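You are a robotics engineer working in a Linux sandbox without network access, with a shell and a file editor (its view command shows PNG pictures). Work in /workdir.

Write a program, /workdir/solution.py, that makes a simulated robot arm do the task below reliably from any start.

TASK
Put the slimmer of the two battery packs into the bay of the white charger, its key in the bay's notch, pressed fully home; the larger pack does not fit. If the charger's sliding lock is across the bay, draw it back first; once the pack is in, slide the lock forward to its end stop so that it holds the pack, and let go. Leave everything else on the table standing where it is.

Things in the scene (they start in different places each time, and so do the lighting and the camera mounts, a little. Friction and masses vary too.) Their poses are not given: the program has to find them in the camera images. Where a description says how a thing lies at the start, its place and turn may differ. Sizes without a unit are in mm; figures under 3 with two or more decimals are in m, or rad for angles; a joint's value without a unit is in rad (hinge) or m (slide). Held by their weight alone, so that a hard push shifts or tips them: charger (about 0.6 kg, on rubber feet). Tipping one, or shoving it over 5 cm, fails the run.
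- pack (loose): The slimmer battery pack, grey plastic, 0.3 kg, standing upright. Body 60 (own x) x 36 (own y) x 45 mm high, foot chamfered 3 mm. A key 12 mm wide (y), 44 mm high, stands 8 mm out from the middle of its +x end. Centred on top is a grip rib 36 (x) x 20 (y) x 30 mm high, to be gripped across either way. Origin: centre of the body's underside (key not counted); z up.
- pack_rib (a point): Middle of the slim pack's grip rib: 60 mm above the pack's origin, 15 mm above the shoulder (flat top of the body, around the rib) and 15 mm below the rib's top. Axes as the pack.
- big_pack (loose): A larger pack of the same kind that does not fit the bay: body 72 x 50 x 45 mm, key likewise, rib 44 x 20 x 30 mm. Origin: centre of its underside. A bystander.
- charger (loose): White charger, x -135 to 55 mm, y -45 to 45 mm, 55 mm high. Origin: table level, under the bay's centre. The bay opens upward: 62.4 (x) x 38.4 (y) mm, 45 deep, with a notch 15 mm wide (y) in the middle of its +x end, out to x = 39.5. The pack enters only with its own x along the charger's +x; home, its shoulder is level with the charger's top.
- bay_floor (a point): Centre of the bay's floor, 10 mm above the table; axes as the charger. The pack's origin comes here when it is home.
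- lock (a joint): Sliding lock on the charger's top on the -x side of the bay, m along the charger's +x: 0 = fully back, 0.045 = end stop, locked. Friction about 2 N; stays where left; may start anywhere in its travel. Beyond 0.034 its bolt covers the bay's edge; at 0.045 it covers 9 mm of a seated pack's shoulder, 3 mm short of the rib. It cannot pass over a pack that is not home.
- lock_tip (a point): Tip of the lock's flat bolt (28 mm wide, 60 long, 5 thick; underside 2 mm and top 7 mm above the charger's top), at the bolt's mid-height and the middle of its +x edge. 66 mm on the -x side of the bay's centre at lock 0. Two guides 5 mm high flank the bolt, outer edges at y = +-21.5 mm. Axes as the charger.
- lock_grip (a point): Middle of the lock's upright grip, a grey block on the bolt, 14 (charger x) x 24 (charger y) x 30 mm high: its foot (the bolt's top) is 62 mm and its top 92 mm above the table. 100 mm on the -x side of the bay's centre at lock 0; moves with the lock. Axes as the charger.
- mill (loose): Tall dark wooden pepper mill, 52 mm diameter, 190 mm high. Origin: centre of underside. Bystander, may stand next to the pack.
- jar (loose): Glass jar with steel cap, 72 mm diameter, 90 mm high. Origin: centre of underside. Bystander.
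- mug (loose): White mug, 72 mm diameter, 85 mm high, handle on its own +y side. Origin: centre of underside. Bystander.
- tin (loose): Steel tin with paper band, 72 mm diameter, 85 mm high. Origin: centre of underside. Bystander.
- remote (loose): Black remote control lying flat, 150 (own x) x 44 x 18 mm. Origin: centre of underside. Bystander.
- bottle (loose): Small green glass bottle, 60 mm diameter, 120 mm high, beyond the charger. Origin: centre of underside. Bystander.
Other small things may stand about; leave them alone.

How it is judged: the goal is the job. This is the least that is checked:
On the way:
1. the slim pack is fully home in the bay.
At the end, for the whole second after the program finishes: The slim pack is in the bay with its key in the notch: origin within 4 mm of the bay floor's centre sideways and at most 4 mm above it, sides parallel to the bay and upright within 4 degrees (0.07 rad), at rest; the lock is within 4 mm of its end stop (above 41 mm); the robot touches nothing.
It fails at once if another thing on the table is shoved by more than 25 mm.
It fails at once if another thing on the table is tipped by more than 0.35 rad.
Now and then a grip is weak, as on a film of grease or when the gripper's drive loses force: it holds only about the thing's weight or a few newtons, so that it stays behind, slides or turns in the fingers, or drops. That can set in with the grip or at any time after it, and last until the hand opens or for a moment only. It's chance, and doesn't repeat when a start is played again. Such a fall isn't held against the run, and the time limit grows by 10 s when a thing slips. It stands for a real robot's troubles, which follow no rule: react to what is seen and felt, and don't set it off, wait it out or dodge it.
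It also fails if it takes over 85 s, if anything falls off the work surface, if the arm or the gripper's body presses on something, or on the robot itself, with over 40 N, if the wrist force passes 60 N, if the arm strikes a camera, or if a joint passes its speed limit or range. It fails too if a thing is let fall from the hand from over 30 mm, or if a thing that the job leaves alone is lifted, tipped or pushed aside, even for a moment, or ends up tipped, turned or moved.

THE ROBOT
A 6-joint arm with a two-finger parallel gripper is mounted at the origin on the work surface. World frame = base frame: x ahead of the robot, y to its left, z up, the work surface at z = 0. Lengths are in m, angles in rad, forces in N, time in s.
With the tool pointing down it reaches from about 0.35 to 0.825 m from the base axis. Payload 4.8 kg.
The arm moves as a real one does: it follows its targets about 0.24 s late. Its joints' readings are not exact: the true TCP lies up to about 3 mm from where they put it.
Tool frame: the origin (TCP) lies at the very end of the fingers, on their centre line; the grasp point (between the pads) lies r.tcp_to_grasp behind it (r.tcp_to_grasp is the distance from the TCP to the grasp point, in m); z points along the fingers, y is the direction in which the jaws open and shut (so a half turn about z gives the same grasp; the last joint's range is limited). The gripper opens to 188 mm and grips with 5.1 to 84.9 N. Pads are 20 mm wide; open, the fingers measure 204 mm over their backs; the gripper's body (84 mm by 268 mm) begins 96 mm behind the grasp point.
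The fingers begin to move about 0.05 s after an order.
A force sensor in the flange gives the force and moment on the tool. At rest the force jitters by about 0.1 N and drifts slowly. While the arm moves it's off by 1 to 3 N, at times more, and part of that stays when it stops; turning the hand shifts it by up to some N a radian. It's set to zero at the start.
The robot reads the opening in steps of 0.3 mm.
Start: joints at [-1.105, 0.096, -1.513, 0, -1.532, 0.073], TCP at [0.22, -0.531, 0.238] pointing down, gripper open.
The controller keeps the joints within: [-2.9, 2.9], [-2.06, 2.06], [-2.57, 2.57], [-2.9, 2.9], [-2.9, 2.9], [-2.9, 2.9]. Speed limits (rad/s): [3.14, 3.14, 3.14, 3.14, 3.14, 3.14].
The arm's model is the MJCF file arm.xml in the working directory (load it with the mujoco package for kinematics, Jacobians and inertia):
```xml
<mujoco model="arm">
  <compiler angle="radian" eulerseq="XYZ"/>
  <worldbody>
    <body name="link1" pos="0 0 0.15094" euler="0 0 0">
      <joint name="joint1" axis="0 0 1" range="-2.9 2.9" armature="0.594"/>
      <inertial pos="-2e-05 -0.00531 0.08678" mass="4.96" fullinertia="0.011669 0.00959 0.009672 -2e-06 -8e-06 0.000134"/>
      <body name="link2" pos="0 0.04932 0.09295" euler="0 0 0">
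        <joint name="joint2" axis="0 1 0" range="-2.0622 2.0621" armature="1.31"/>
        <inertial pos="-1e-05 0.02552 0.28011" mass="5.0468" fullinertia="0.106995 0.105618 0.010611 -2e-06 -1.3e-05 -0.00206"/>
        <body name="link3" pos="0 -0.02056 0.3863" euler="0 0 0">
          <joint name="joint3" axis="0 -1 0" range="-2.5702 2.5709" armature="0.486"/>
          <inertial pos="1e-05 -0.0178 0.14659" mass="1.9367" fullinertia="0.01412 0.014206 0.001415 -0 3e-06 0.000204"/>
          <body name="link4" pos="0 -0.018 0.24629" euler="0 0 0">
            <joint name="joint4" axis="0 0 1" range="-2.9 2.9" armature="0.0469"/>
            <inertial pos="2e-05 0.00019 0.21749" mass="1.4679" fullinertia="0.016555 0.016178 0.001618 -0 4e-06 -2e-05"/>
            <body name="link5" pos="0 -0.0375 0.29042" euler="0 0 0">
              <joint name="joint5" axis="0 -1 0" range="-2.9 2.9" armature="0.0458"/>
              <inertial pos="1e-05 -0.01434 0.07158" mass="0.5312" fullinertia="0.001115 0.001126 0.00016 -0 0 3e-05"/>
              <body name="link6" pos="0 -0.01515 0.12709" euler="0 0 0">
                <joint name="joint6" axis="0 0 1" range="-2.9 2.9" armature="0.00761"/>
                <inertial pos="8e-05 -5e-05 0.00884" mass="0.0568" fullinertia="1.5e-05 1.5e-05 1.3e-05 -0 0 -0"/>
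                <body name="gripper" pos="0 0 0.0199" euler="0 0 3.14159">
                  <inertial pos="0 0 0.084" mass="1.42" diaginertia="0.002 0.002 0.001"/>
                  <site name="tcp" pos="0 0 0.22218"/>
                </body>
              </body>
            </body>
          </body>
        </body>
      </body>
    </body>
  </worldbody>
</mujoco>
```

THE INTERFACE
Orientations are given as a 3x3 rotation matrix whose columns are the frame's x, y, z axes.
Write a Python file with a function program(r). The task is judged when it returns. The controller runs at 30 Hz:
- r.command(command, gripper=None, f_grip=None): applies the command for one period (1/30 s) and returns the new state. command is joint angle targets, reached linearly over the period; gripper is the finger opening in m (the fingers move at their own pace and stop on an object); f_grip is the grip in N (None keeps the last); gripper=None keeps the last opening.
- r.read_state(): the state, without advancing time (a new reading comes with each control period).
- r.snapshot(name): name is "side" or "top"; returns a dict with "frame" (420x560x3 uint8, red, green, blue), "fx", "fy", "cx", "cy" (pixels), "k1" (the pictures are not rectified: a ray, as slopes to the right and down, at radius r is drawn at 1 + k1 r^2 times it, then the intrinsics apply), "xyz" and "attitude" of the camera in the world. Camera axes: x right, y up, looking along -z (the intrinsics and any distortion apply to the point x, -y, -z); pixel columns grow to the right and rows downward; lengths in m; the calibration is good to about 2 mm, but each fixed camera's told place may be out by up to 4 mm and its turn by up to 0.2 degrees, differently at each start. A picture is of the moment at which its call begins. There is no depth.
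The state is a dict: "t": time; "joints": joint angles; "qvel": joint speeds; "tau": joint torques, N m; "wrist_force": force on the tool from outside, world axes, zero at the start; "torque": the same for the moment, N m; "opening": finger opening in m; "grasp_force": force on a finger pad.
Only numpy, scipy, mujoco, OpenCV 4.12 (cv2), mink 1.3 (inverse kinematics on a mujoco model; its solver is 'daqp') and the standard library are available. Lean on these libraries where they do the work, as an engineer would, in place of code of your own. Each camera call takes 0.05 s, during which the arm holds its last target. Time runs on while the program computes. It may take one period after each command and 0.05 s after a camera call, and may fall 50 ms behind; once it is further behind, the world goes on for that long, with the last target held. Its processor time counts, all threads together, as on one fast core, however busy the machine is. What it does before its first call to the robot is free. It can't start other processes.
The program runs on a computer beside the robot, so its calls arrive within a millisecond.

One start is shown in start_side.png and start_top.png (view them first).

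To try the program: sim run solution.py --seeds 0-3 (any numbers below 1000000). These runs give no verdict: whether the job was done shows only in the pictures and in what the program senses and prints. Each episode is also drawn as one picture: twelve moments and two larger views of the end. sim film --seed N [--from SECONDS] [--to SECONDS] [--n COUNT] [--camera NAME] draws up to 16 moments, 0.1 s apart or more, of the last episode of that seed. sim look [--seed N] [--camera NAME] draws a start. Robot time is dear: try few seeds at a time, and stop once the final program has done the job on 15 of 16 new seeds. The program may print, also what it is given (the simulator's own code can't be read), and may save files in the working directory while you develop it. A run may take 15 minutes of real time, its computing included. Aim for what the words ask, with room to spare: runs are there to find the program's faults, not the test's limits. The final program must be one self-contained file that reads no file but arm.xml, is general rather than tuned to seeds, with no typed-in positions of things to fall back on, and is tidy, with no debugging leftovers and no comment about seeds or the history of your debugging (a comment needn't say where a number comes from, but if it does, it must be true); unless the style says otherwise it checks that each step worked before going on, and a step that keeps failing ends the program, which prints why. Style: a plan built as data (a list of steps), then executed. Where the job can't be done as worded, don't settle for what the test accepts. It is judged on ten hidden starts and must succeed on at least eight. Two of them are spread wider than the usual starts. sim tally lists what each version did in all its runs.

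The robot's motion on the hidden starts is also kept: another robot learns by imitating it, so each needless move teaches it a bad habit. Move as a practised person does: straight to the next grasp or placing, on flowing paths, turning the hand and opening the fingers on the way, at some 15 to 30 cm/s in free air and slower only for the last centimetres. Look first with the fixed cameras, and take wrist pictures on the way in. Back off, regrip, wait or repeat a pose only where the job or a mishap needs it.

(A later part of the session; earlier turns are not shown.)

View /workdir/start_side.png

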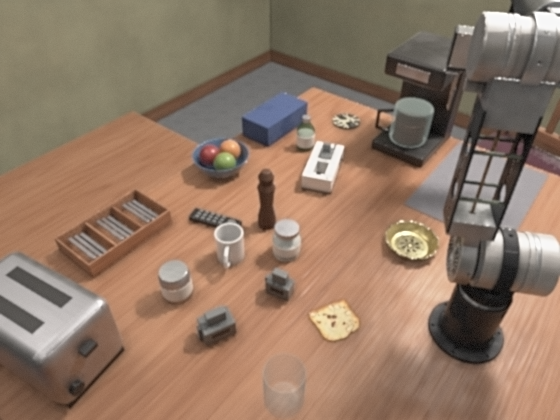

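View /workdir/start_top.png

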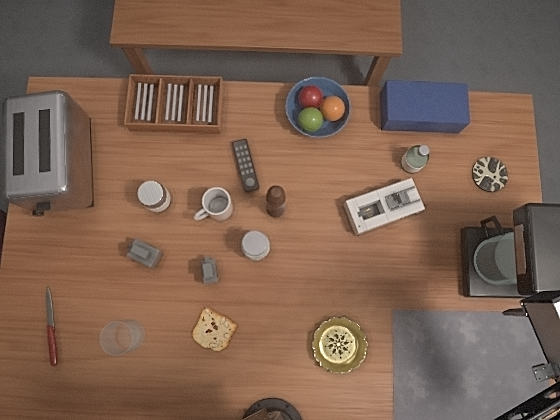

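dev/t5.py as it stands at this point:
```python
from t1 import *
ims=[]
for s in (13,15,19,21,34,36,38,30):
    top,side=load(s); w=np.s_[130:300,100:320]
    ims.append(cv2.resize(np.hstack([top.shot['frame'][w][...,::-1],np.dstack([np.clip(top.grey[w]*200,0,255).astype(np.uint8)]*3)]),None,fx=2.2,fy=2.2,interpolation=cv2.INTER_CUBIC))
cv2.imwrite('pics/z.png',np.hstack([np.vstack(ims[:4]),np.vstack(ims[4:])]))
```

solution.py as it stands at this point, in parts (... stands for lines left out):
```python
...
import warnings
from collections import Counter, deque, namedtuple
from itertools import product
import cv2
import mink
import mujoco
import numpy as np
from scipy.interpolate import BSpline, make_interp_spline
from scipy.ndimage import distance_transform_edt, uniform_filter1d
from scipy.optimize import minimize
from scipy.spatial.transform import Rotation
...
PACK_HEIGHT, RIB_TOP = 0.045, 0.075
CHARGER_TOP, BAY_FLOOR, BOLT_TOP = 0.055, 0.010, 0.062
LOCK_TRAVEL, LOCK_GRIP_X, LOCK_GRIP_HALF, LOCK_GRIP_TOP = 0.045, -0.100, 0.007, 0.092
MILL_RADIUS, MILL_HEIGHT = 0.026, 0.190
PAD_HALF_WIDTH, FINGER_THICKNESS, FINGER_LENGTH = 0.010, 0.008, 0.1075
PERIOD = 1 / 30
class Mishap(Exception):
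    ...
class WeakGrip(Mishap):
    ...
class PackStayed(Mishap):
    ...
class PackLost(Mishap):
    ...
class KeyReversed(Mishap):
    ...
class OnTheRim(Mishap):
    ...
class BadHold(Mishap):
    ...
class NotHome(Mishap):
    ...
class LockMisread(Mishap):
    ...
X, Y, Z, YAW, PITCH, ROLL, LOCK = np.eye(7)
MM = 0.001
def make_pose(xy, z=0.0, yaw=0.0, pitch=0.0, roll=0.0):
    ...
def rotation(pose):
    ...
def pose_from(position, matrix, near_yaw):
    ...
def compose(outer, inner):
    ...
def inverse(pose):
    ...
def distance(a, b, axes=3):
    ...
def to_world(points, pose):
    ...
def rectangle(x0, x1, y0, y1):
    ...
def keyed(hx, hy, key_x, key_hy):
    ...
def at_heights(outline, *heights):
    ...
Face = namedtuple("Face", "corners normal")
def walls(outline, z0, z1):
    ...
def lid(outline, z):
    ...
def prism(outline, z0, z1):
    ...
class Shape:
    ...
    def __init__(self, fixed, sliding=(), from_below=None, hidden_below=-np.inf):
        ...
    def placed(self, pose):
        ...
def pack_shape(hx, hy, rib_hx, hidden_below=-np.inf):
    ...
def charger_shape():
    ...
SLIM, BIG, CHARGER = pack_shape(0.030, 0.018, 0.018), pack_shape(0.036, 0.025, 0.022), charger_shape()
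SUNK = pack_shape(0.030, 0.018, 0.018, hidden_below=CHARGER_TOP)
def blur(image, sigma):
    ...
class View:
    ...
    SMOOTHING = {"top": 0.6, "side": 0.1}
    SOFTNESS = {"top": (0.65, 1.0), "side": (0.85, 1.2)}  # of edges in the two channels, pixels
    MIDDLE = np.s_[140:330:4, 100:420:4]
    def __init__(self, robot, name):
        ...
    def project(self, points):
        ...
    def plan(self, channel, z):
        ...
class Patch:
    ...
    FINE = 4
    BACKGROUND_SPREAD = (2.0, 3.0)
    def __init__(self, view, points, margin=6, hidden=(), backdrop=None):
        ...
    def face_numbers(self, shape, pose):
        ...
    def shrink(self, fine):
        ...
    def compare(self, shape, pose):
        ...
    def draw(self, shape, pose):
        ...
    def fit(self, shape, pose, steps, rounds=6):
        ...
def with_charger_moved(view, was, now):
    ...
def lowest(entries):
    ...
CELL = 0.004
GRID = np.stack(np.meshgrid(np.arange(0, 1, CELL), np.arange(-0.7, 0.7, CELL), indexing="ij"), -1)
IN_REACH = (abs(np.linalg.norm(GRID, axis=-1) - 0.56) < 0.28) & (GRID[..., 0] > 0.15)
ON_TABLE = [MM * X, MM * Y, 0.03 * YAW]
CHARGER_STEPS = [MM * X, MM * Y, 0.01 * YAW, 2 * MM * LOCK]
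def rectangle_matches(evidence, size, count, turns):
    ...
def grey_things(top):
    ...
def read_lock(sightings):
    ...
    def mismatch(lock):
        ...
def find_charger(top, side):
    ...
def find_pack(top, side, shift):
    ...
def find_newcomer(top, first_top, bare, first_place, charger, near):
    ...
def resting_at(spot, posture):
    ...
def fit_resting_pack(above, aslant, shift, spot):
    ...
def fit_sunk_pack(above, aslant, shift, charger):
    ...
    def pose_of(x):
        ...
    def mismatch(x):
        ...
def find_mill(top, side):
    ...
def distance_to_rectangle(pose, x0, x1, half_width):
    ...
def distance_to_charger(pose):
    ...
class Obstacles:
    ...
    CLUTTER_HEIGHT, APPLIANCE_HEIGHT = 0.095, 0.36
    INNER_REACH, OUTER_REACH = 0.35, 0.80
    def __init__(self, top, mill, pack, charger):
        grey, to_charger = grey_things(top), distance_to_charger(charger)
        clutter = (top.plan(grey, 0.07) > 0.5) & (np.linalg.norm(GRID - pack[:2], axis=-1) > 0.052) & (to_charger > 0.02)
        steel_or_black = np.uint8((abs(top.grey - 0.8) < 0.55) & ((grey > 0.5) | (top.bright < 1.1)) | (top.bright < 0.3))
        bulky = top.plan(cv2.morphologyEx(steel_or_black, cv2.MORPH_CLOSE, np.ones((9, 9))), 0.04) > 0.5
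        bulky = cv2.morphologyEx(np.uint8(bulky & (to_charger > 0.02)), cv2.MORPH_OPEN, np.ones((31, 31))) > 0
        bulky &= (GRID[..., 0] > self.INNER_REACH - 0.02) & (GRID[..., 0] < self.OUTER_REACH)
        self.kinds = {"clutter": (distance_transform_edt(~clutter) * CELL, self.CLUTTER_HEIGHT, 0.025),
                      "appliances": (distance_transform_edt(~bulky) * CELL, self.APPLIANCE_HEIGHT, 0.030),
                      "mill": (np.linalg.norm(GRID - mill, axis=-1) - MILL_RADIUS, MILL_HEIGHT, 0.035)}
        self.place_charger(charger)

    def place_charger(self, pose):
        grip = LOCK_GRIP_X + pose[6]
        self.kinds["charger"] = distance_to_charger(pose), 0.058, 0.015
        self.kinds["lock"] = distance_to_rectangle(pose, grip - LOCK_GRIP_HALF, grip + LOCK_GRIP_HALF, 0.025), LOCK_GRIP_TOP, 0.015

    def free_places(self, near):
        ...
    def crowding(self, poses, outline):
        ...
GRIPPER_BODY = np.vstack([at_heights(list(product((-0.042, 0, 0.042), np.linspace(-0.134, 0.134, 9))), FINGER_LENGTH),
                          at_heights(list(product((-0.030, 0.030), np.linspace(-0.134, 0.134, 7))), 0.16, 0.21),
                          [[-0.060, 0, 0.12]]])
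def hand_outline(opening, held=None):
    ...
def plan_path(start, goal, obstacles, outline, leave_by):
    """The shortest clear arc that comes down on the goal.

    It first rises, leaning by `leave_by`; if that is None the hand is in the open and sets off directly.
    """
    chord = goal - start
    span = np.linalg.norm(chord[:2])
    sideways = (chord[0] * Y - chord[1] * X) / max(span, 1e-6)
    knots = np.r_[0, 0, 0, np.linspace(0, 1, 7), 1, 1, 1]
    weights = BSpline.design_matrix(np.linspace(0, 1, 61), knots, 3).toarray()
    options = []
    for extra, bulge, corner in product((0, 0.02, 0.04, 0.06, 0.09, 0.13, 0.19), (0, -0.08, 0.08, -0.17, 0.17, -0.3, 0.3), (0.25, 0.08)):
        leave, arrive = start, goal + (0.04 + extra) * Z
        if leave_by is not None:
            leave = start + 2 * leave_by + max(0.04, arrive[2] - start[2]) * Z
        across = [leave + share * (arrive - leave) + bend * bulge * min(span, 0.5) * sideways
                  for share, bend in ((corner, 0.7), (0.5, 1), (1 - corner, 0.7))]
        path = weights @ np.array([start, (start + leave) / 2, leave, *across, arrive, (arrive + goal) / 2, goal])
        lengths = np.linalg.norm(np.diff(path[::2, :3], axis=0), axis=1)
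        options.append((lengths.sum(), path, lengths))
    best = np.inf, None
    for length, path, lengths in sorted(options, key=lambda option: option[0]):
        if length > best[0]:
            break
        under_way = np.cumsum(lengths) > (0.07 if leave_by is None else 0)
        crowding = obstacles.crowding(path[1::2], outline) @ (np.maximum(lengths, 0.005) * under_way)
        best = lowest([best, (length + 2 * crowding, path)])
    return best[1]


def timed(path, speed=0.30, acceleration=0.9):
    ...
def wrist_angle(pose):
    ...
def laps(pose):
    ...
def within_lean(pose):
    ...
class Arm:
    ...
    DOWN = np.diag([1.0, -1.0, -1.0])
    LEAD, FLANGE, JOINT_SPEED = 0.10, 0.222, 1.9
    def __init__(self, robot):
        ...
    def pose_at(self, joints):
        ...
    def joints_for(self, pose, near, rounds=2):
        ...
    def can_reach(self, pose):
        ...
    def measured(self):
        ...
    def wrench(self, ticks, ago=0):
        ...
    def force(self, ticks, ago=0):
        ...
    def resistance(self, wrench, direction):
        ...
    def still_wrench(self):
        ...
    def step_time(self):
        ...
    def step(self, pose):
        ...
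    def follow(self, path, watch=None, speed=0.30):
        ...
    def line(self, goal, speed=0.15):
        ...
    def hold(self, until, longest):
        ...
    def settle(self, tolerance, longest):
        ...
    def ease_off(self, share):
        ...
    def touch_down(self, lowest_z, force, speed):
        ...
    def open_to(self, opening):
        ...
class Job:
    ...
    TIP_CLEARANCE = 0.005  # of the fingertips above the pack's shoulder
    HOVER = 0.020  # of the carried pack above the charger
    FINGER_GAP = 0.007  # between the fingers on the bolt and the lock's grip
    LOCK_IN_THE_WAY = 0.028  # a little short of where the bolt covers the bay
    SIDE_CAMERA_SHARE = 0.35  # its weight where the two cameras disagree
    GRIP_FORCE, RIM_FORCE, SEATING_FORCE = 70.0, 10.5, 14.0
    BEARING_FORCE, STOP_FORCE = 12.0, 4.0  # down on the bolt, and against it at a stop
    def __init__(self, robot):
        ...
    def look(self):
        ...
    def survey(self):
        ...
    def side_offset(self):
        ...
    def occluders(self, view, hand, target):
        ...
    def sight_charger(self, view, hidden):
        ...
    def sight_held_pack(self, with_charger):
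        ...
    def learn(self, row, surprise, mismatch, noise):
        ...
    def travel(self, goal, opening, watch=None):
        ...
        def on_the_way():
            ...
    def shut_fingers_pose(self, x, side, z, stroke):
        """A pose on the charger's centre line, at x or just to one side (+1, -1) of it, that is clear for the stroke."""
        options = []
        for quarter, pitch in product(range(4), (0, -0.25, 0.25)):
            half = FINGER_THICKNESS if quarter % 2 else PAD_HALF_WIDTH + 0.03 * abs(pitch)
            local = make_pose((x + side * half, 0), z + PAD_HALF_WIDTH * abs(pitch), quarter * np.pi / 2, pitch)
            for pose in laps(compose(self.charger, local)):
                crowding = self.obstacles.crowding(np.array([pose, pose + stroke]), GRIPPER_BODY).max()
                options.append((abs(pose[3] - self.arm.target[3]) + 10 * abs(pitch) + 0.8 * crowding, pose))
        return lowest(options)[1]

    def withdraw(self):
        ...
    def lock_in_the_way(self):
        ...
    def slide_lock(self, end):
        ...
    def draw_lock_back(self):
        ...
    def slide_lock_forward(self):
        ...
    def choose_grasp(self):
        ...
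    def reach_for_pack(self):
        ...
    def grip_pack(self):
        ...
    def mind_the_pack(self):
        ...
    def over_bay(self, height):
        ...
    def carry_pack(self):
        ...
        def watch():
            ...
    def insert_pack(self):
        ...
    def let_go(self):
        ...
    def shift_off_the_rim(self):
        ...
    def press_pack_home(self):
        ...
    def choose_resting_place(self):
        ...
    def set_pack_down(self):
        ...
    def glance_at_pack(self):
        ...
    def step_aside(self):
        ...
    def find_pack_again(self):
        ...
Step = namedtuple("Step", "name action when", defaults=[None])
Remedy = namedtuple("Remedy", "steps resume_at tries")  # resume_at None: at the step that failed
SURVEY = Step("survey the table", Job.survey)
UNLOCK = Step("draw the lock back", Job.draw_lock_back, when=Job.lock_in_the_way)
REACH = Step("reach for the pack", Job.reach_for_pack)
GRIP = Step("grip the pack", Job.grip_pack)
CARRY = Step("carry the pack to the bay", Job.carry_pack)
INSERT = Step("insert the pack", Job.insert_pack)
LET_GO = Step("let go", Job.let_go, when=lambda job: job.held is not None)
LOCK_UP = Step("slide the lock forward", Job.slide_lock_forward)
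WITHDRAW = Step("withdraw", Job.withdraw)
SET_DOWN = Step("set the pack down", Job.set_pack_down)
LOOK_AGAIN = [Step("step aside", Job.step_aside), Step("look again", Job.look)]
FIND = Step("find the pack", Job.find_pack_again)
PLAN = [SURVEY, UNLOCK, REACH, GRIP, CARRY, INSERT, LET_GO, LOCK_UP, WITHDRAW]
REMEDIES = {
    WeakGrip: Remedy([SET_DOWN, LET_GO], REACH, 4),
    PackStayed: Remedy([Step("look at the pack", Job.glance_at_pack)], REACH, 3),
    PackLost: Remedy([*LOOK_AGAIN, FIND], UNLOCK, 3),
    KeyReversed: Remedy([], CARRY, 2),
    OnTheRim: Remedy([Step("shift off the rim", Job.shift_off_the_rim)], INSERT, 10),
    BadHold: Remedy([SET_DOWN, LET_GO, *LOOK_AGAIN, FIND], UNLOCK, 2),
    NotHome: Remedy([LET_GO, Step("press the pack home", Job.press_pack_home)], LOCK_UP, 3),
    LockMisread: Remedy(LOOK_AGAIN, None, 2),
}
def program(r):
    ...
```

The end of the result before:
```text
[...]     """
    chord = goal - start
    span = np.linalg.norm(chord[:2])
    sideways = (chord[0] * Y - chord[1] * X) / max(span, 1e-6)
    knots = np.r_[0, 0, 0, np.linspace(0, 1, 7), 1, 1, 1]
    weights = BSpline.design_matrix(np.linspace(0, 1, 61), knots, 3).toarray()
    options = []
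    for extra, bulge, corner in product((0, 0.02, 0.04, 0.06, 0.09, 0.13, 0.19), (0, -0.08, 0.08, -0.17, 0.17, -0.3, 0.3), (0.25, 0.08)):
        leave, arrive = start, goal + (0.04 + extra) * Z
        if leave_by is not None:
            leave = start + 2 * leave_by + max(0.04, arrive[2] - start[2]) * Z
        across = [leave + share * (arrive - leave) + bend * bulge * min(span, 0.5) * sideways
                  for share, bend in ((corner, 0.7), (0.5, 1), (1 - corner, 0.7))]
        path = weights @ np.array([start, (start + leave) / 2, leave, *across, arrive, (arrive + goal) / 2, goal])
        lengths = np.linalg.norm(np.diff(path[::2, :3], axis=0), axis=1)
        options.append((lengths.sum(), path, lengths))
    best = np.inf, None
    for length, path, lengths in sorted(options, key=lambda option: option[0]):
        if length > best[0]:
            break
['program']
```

```bash
cd /workdir && export OMP_NUM_THREADS=1 && python - <<'E'
s=open('solution.py').read()
def rep(a,b,n=1):
    global s
    assert s.count(a)==n,(s.count(a),a); s=s.replace(a,b)
rep('''        clutter = (top.plan(grey, 0.07) > 0.5) & (np.linalg.norm(GRID - pack[:2], axis=-1) > 0.052) & (to_charger > 0.02)
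        steel_or_black = np.uint8((abs(top.grey - 0.8) < 0.55) & ((grey > 0.5) | (top.bright < 1.1)) | (top.bright < 0.3))
''','''        to_pack = np.linalg.norm(GRID - pack[:2], axis=-1)
        clutter = (top.plan(grey, 0.07) > 0.5) & (to_pack > 0.052) & (to_charger > 0.02)
        steel = (abs(top.grey - 0.8) < 0.55) & ((grey > 0.5) | (top.bright < 1.1))
        steel_or_black = np.uint8(steel | (top.bright < 0.3))
''')
rep('''        self.kinds["charger"] = distance_to_charger(pose), 0.058, 0.015
        self.kinds["lock"] = distance_to_rectangle(pose, grip - LOCK_GRIP_HALF, grip + LOCK_GRIP_HALF, 0.025), LOCK_GRIP_TOP, 0.015
''','''        to_grip = distance_to_rectangle(pose, grip - LOCK_GRIP_HALF, grip + LOCK_GRIP_HALF, 0.025)
        self.kinds.update(charger=(distance_to_charger(pose), 0.058, 0.015), lock=(to_grip, LOCK_GRIP_TOP, 0.015))
''')
rep('''    options = []
    for extra, bulge, corner in product((0, 0.02, 0.04, 0.06, 0.09, 0.13, 0.19), (0, -0.08, 0.08, -0.17, 0.17, -0.3, 0.3), (0.25, 0.08)):
''','''    extra_heights, bulges = (0, 0.02, 0.04, 0.06, 0.09, 0.13, 0.19), (0, -0.08, 0.08, -0.17, 0.17, -0.3, 0.3)
    options = []
    for extra, bulge, corner in product(extra_heights, bulges, (0.25, 0.08)):
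''')
rep("A pose on the charger's centre line, at x or just to one side (+1, -1) of it, that is clear for the stroke.","A pose on the charger's centre line, at x or just to one side (+1, -1) of it, clear for the stroke.")
open('solution.py','w').write(s)
E
awk 'length>120' solution.py; sim run solution.py --seeds 1000-1003
```

```text
seed 1000: ran (15.09 s, 0.61 s of it while the program computed)
  peaks (forces smoothed over 0.04 s; joint_speed as a share of its limit): {'wrist_N': 15.86, 'joint_speed': 0.33}
  printed:
      0.0 s: survey the table
      0.7 s: reach for the pack
      4.8 s: grip the pack
      5.0 s: carry the pack to the bay
      7.6 s: insert the pack
      9.9 s: let go
     10.1 s: slide the lock forward
     13.1 s: withdraw
    Done: the pack is home and the lock is at its end stop.
seed 1001: ran (19.42 s, 0.54 s of it while the program computed)
  peaks (forces smoothed over 0.04 s; joint_speed as a share of its limit): {'wrist_N': 21.4, 'joint_speed': 0.19}
  printed:
      0.0 s: survey the table
      0.6 s: draw the lock back
      4.4 s: reach for the pack
      7.9 s: grip the pack
      8.1 s: carry the pack to the bay
     11.6 s: insert the pack
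     13.9 s: let go
     14.1 s: slide the lock forward
     17.4 s: withdraw
    Done: the pack is home and the lock is at its end stop.
seed 1002: ran (16.12 s, 0.6 s of it while the program computed)
  peaks (forces smoothed over 0.04 s; joint_speed as a share of its limit): {'wrist_N': 20.02, 'joint_speed': 0.3}
  printed:
      0.0 s: survey the table
      0.7 s: reach for the pack
      5.0 s: grip the pack
      5.3 s: carry the pack to the bay
      8.5 s: insert the pack
     10.9 s: let go
     11.1 s: slide the lock forward
     14.1 s: withdraw
    Done: the pack is home and the lock is at its end stop.
seed 1003: ran (16.52 s, 0.57 s of it while the program computed)
  peaks (forces smoothed over 0.04 s; joint_speed as a share of its limit): {'wrist_N': 22.55, 'joint_speed': 0.26}
  printed:
      0.0 s: survey the table
      0.7 s: reach for the pack
      5.0 s: grip the pack
      5.2 s: carry the pack to the bay
      8.9 s: insert the pack
     11.2 s: let go
     11.4 s: slide the lock forward
     14.5 s: withdraw
    Done: the pack is home and the lock is at its end stop.
seed 1000 drawn, picture: /workdir/pics/film_99_1000.png
seed 1001 drawn, picture: /workdir/pics/film_99_1001.png
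seed 1002 drawn, picture: /workdir/pics/film_99_1002.png
seed 1003 drawn, picture: /workdir/pics/film_99_1003.png
4 run
```

View /workdir/pics/film_99_1001.png

```bash
cd /workdir && sim run solution.py --seeds 1004-1007 | grep -v "s: \(survey\|grip the\|let go\|withdraw\)"
```

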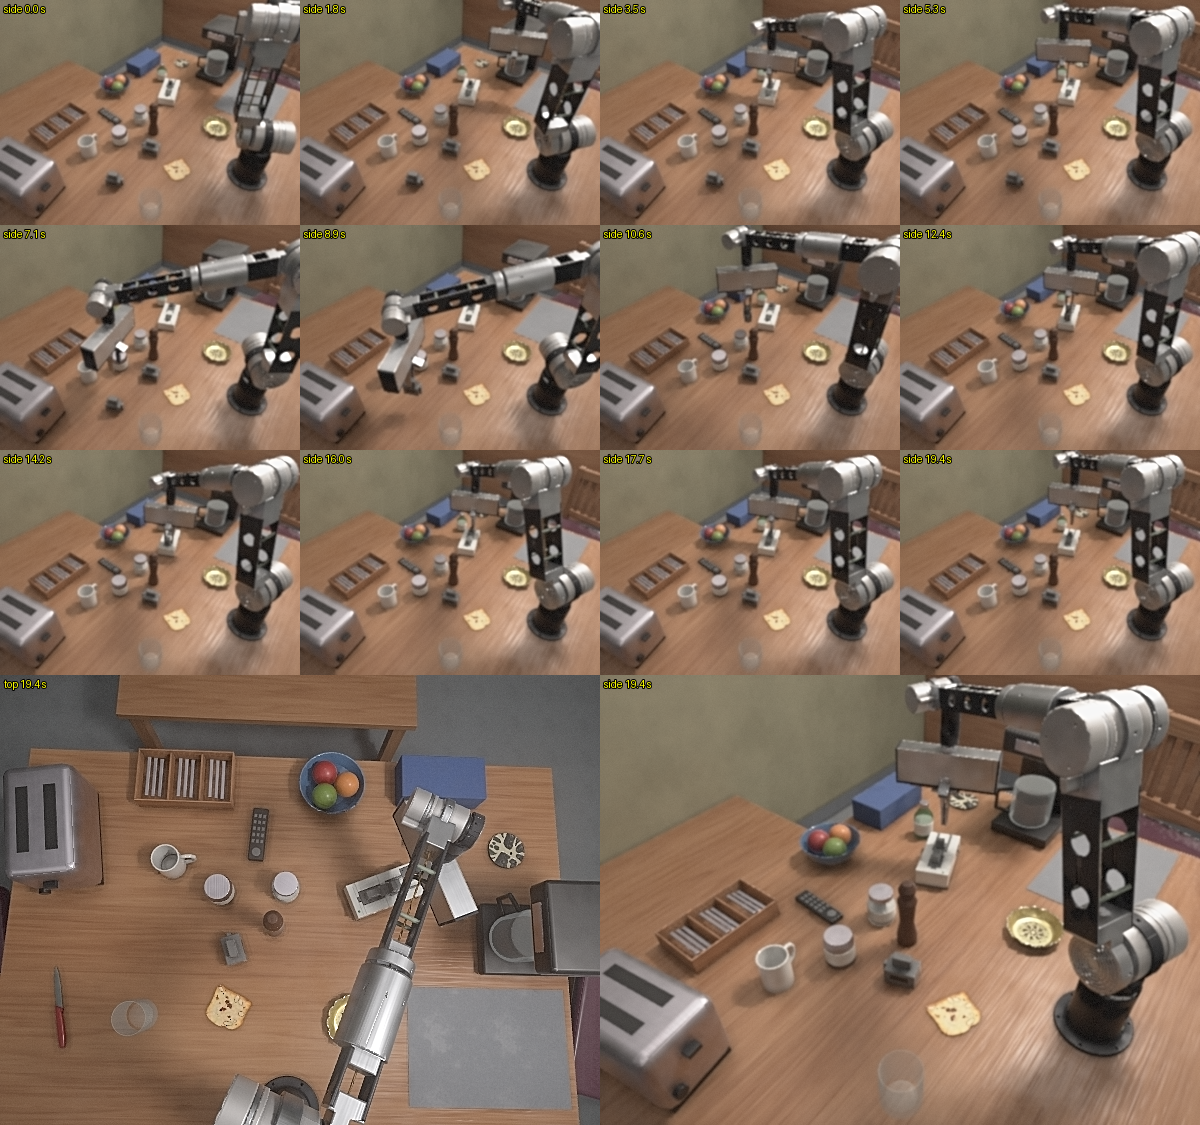

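```text
seed 1004: ran (15.7 s, 0.62 s of it while the program computed)
  peaks (forces smoothed over 0.04 s; joint_speed as a share of its limit): {'wrist_N': 20.8, 'joint_speed': 0.43}
  printed:
      0.7 s: reach for the pack
      4.8 s: carry the pack to the bay
      7.7 s: insert the pack
     10.3 s: slide the lock forward
    Done: the pack is home and the lock is at its end stop.
seed 1005: ran (17.17 s, 0.53 s of it while the program computed)
  peaks (forces smoothed over 0.04 s; joint_speed as a share of its limit): {'wrist_N': 22.56, 'joint_speed': 0.55}
  printed:
      0.6 s: draw the lock back
      4.2 s: reach for the pack
      7.0 s: carry the pack to the bay
      9.4 s: insert the pack
     11.9 s: slide the lock forward
    Done: the pack is home and the lock is at its end stop.
seed 1006: ran (16.68 s, 0.67 s of it while the program computed)
  peaks (forces smoothed over 0.04 s; joint_speed as a share of its limit): {'wrist_N': 20.78, 'joint_speed': 0.25}
  printed:
      0.7 s: reach for the pack
      5.2 s: carry the pack to the bay
      8.9 s: insert the pack
     11.4 s: slide the lock forward
    Done: the pack is home and the lock is at its end stop.
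seed 1007: ran (13.14 s, 0.64 s of it while the program computed)
  peaks (forces smoothed over 0.04 s; joint_speed as a share of its limit): {'wrist_N': 20.36, 'joint_speed': 0.23}
  printed:
      0.7 s: reach for the pack
      3.8 s: carry the pack to the bay
      5.7 s: insert the pack
      8.2 s: slide the lock forward
    Done: the pack is home and the lock is at its end stop.
seed 1004 drawn, picture: /workdir/pics/film_103_1004.png
seed 1005 drawn, picture: /workdir/pics/film_103_1005.png
seed 1006 drawn, picture: /workdir/pics/film_103_1006.png
seed 1007 drawn, picture: /workdir/pics/film_103_1007.png
4 run
```

```bash
cd /workdir && sim run solution.py --seeds 1008-1011 | grep -v "s: \(survey\|grip the\|let go\|withdraw\)"; sim run solution.py --seeds 1012-1015 | grep -v "s: \(survey\|grip the\|let go\|withdraw\)"; sim tally | tail -3
```

```text
seed 1008: ran (16.26 s, 0.59 s of it while the program computed)
  peaks (forces smoothed over 0.04 s; joint_speed as a share of its limit): {'wrist_N': 21.83, 'joint_speed': 0.2}
  printed:
      0.7 s: draw the lock back
      4.7 s: reach for the pack
      6.6 s: carry the pack to the bay
      8.4 s: insert the pack
     10.8 s: slide the lock forward
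    Done: the pack is home and the lock is at its end stop.
seed 1009: ran (16.57 s, 0.57 s of it while the program computed)
  peaks (forces smoothed over 0.04 s; joint_speed as a share of its limit): {'wrist_N': 21.22, 'joint_speed': 0.35}
  printed:
      0.7 s: draw the lock back
      4.6 s: reach for the pack
      6.8 s: carry the pack to the bay
      8.8 s: insert the pack
     11.2 s: slide the lock forward
    Done: the pack is home and the lock is at its end stop.
seed 1010: ran (14.24 s, 0.62 s of it while the program computed)
  peaks (forces smoothed over 0.04 s; joint_speed as a share of its limit): {'wrist_N': 21.6, 'joint_speed': 0.33}
  printed:
      0.7 s: reach for the pack
      4.5 s: carry the pack to the bay
      6.9 s: insert the pack
      9.3 s: slide the lock forward
    Done: the pack is home and the lock is at its end stop.
seed 1011: ran (19.39 s, 0.57 s of it while the program computed)
  peaks (forces smoothed over 0.04 s; joint_speed as a share of its limit): {'wrist_N': 21.68, 'joint_speed': 0.59}
  printed:
      0.7 s: draw the lock back
      4.3 s: reach for the pack
      8.0 s: carry the pack to the bay
     10.9 s: insert the pack
     13.4 s: slide the lock forward
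    Done: the pack is home and the lock is at its end stop.
seed 1008 drawn, picture: /workdir/pics/film_107_1008.png
seed 1009 drawn, picture: /workdir/pics/film_107_1009.png
seed 1010 drawn, picture: /workdir/pics/film_107_1010.png
seed 1011 drawn, picture: /workdir/pics/film_107_1011.png
4 run
seed 1012: ran (19.72 s, 0.6 s of it while the program computed)
  peaks (forces smoothed over 0.04 s; joint_speed as a share of its limit): {'wrist_N': 21.65, 'joint_speed': 0.23}
  printed:
      0.7 s: draw the lock back
      4.7 s: reach for the pack
      8.4 s: carry the pack to the bay
     11.8 s: insert the pack
     14.4 s: slide the lock forward
    Done: the pack is home and the lock is at its end stop.
seed 1013: ran (18.97 s, 0.62 s of it while the program computed)
  peaks (forces smoothed over 0.04 s; joint_speed as a share of its limit): {'wrist_N': 21.34, 'joint_speed': 0.28}
  printed:
      0.7 s: draw the lock back
      4.8 s: reach for the pack
      8.1 s: carry the pack to the bay
     11.1 s: insert the pack
     13.5 s: slide the lock forward
    Done: the pack is home and the lock is at its end stop.
seed 1014: ran (14.06 s, 0.47 s of it while the program computed)
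  peaks (forces smoothed over 0.04 s; joint_speed as a share of its limit): {'wrist_N': 21.74, 'joint_speed': 0.25}
  printed:
      0.6 s: reach for the pack
      4.0 s: carry the pack to the bay
      6.6 s: insert the pack
      9.1 s: slide the lock forward
    Done: the pack is home and the lock is at its end stop.
seed 1015: ran (15.01 s, 0.56 s of it while the program computed)
  peaks (forces smoothed over 0.04 s; joint_speed as a share of its limit): {'wrist_N': 16.63, 'joint_speed': 0.3}
  printed:
      0.7 s: reach for the pack
      4.2 s: carry the pack to the bay
      7.1 s: insert the pack
      9.6 s: slide the lock forward
    Done: the pack is home and the lock is at its end stop.
seed 1012 drawn, picture: /workdir/pics/film_111_1012.png
seed 1013 drawn, picture: /workdir/pics/film_111_1013.png
seed 1014 drawn, picture: /workdir/pics/film_111_1014.png
seed 1015 drawn, picture: /workdir/pics/film_111_1015.png
4 run
version 21, dev/run.py: 2 runs, on seeds 23,27; peak wrist force 25 N, highest fall 65 mm, largest shift of a thing to be left alone 3 mm
version 22, dev/run.py: 2 runs, on seeds 23,27; peak wrist force 27 N, highest fall 73 mm, largest shift of a thing to be left alone 0 mm
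version 23, solution.py as it stands: 16 runs, on seeds 1000-1015; peak wrist force 23 N, highest fall 0 mm, largest shift of a thing to be left alone 0 mm
```

```bash
cd /workdir && python - <<'E'
import cv2,glob,numpy as np
tiles=[]
for s in range(1000,1016):
    im=cv2.imread(glob.glob(f'pics/film_*_{s}.png')[0]); top,side=im[675:,:600],im[675:,600:]
    a=cv2.resize(top[150:300,280:470],(380,300),interpolation=cv2.INTER_CUBIC); b=cv2.resize(side[135:255,270:420],(375,300),interpolation=cv2.INTER_CUBIC)
    t=np.hstack([a,b]); cv2.putText(t,str(s),(5,22),0,.7,(0,255,0),2); tiles.append(t)
tiles+=[tiles[0]*0]*2
cv2.imwrite('pics/z.png',np.vstack([np.hstack(tiles[k:k+3]) for k in range(0,18,3)]))
E
md5sum solution.py; wc -l solution.py; grep -n -i "seed\|debug\|open(" solution.py; sim tally
```

View /workdir/pics/z.png

```text
6b16db187da581498ffc5ffac0a67e92  solution.py
1187 solution.py
versions 1-11: 76 runs
version 12, dev/run.py: 1 runs, on seeds 22; peak wrist force 22 N, highest fall 0 mm, largest shift of a thing to be left alone 0 mm
version 13, dev/run.py: 2 runs, on seeds 23-24; peak wrist force 23 N, highest fall 70 mm, largest shift of a thing to be left alone 0 mm
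version 14, dev/run.py: 3 runs, on seeds 23,25-26; peak wrist force 26 N, highest fall 65 mm, largest shift of a thing to be left alone 6 mm
version 15, dev/run.py: 2 runs, on seeds 26-27; peak wrist force 50 N, highest fall 34 mm, largest shift of a thing to be left alone 0 mm
version 16, dev/run.py: 1 runs, on seeds 28; peak wrist force 44 N, highest fall 0 mm, largest shift of a thing to be left alone 0 mm
version 17, dev/run.py: 1 runs, on seeds 26; peak wrist force 5 N, highest fall 34 mm, largest shift of a thing to be left alone 0 mm
version 18, dev/run.py: 1 runs, on seeds 28; peak wrist force 11 N, highest fall 0 mm, largest shift of a thing to be left alone 0 mm
version 19, dev/run.py: 3 runs, on seeds 23,26-27; peak wrist force 35 N, highest fall 65 mm, largest shift of a thing to be left alone 0 mm
version 20, dev/run.py: 1 runs, on seeds 28; peak wrist force 20 N, highest fall 0 mm, largest shift of a thing to be left alone 0 mm
version 21, dev/run.py: 2 runs, on seeds 23,27; peak wrist force 25 N, highest fall 65 mm, largest shift of a thing to be left alone 3 mm
version 22, dev/run.py: 2 runs, on seeds 23,27; peak wrist force 27 N, highest fall 73 mm, largest shift of a thing to be left alone 0 mm
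version 23, solution.py as it stands: 16 runs, on seeds 1000-1015; peak wrist force 23 N, highest fall 0 mm, largest shift of a thing to be left alone 0 mm
```

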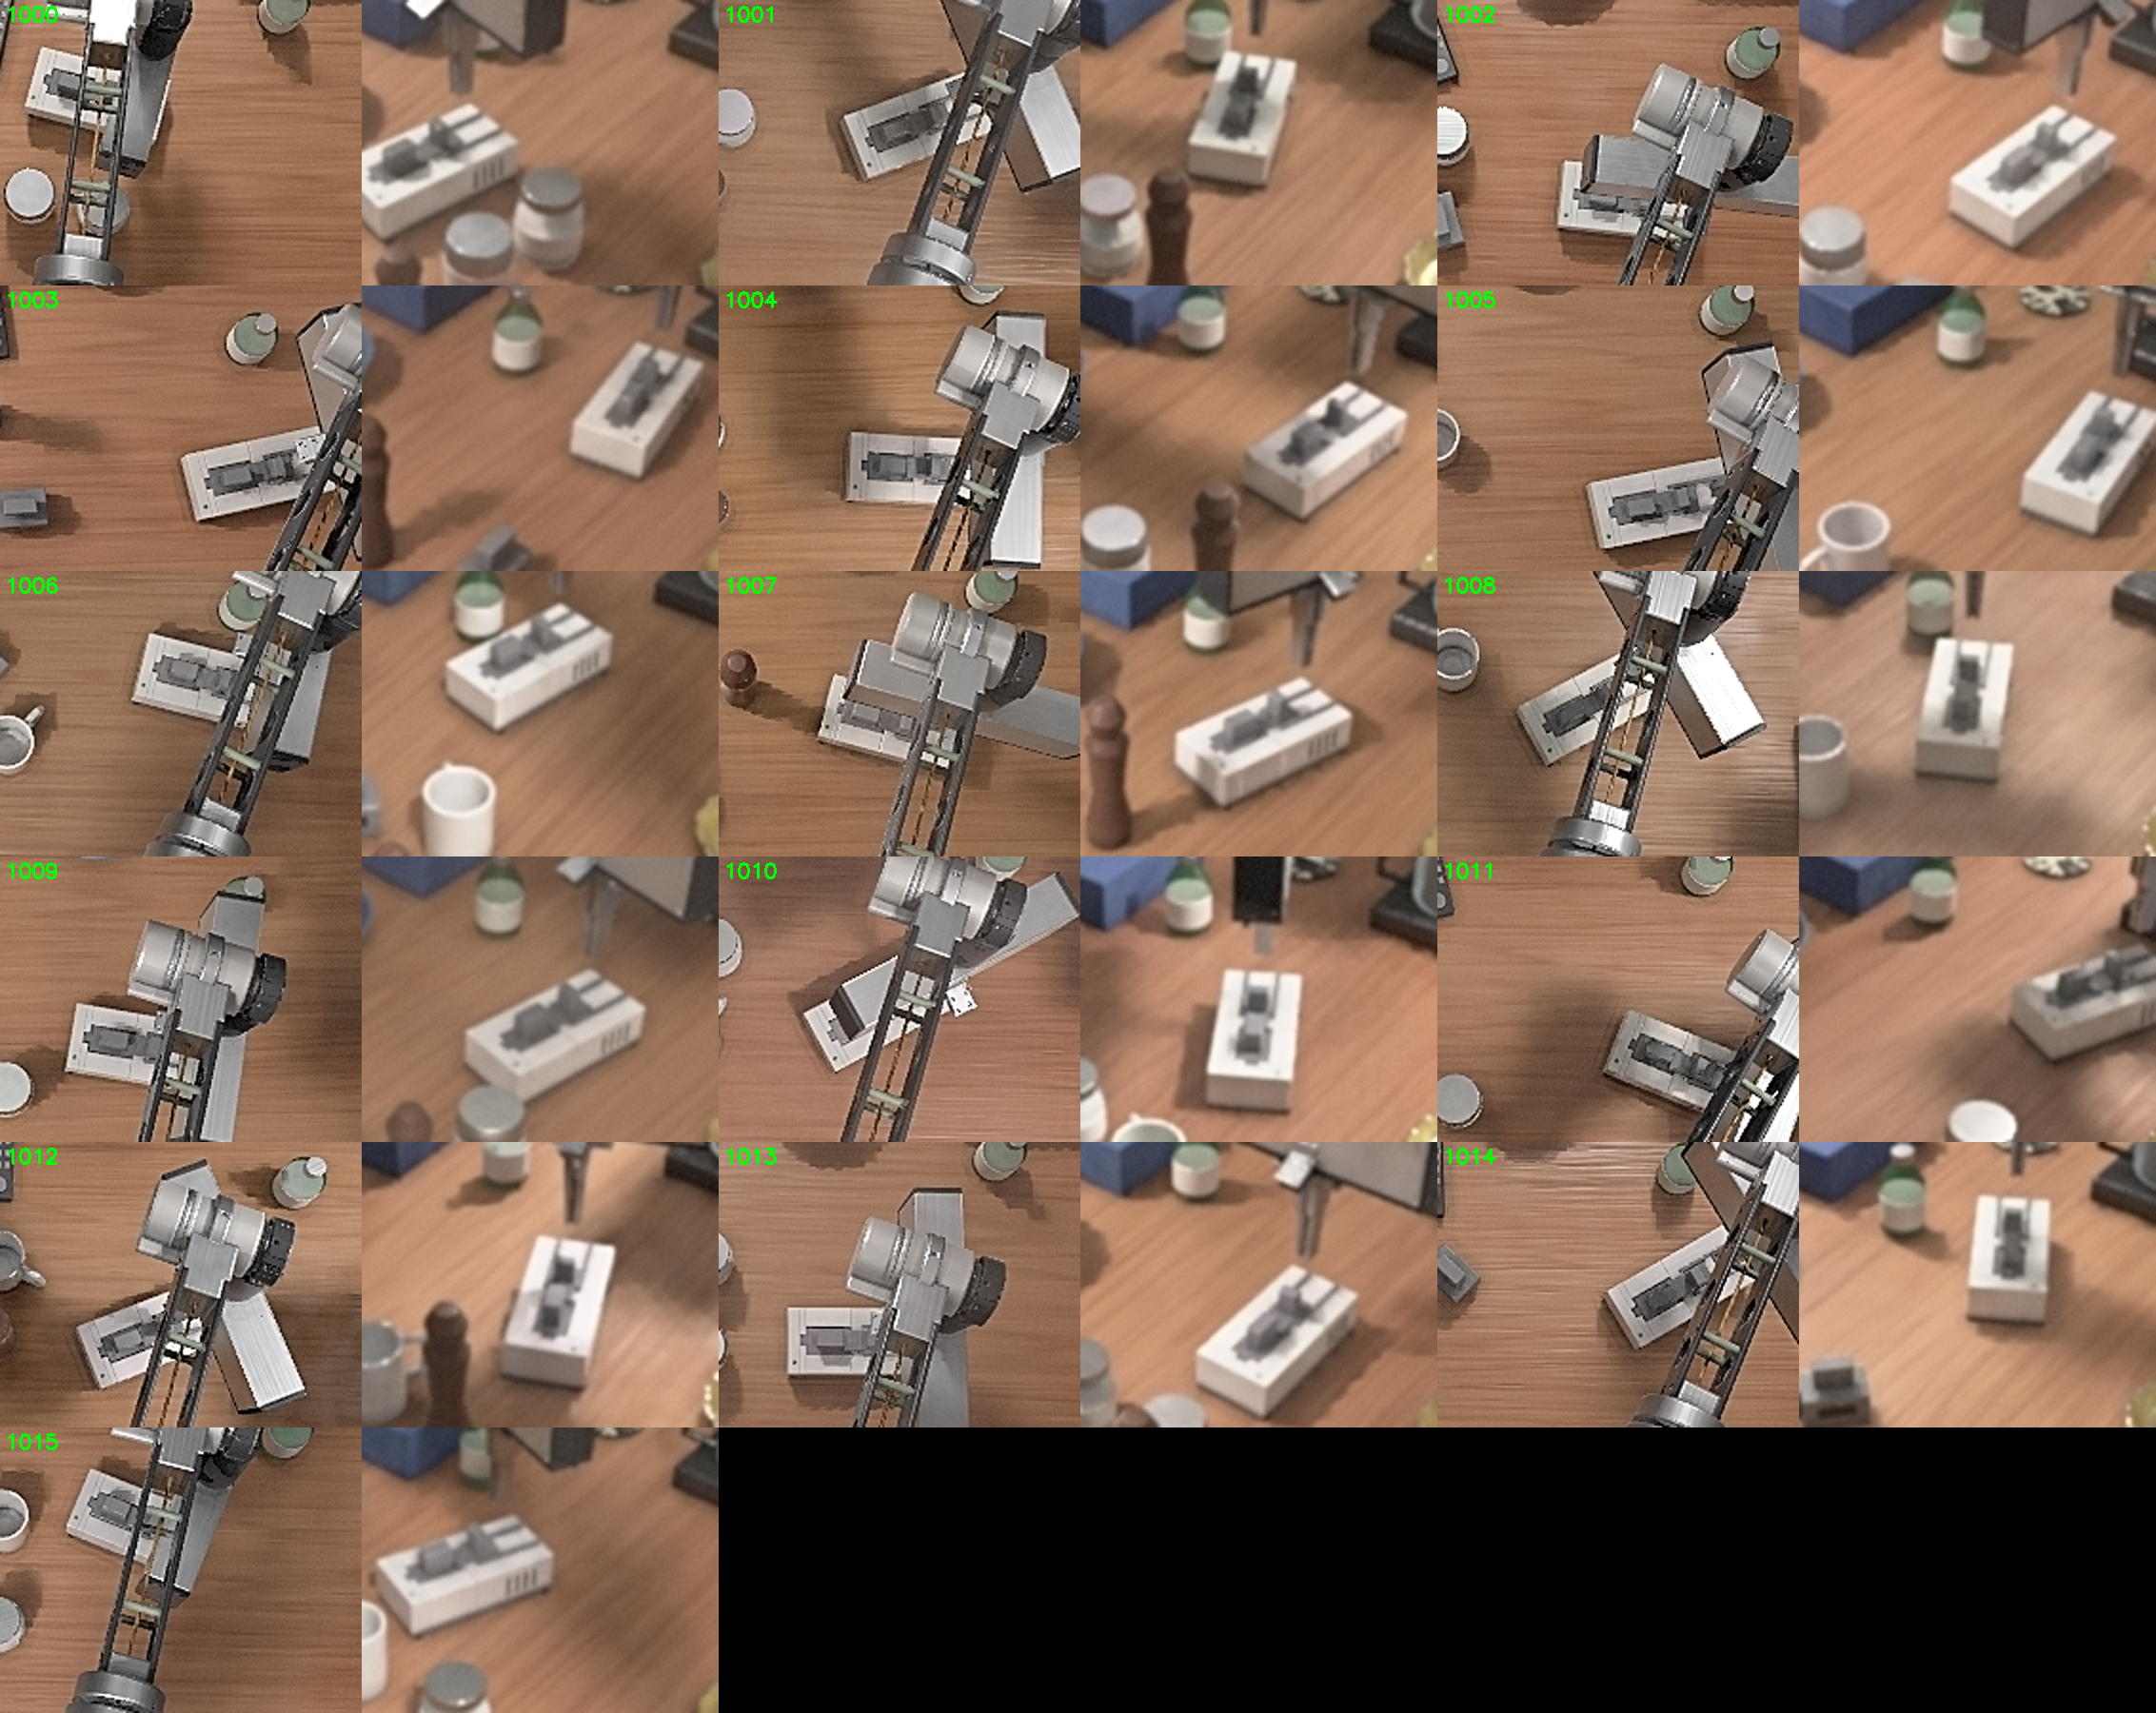

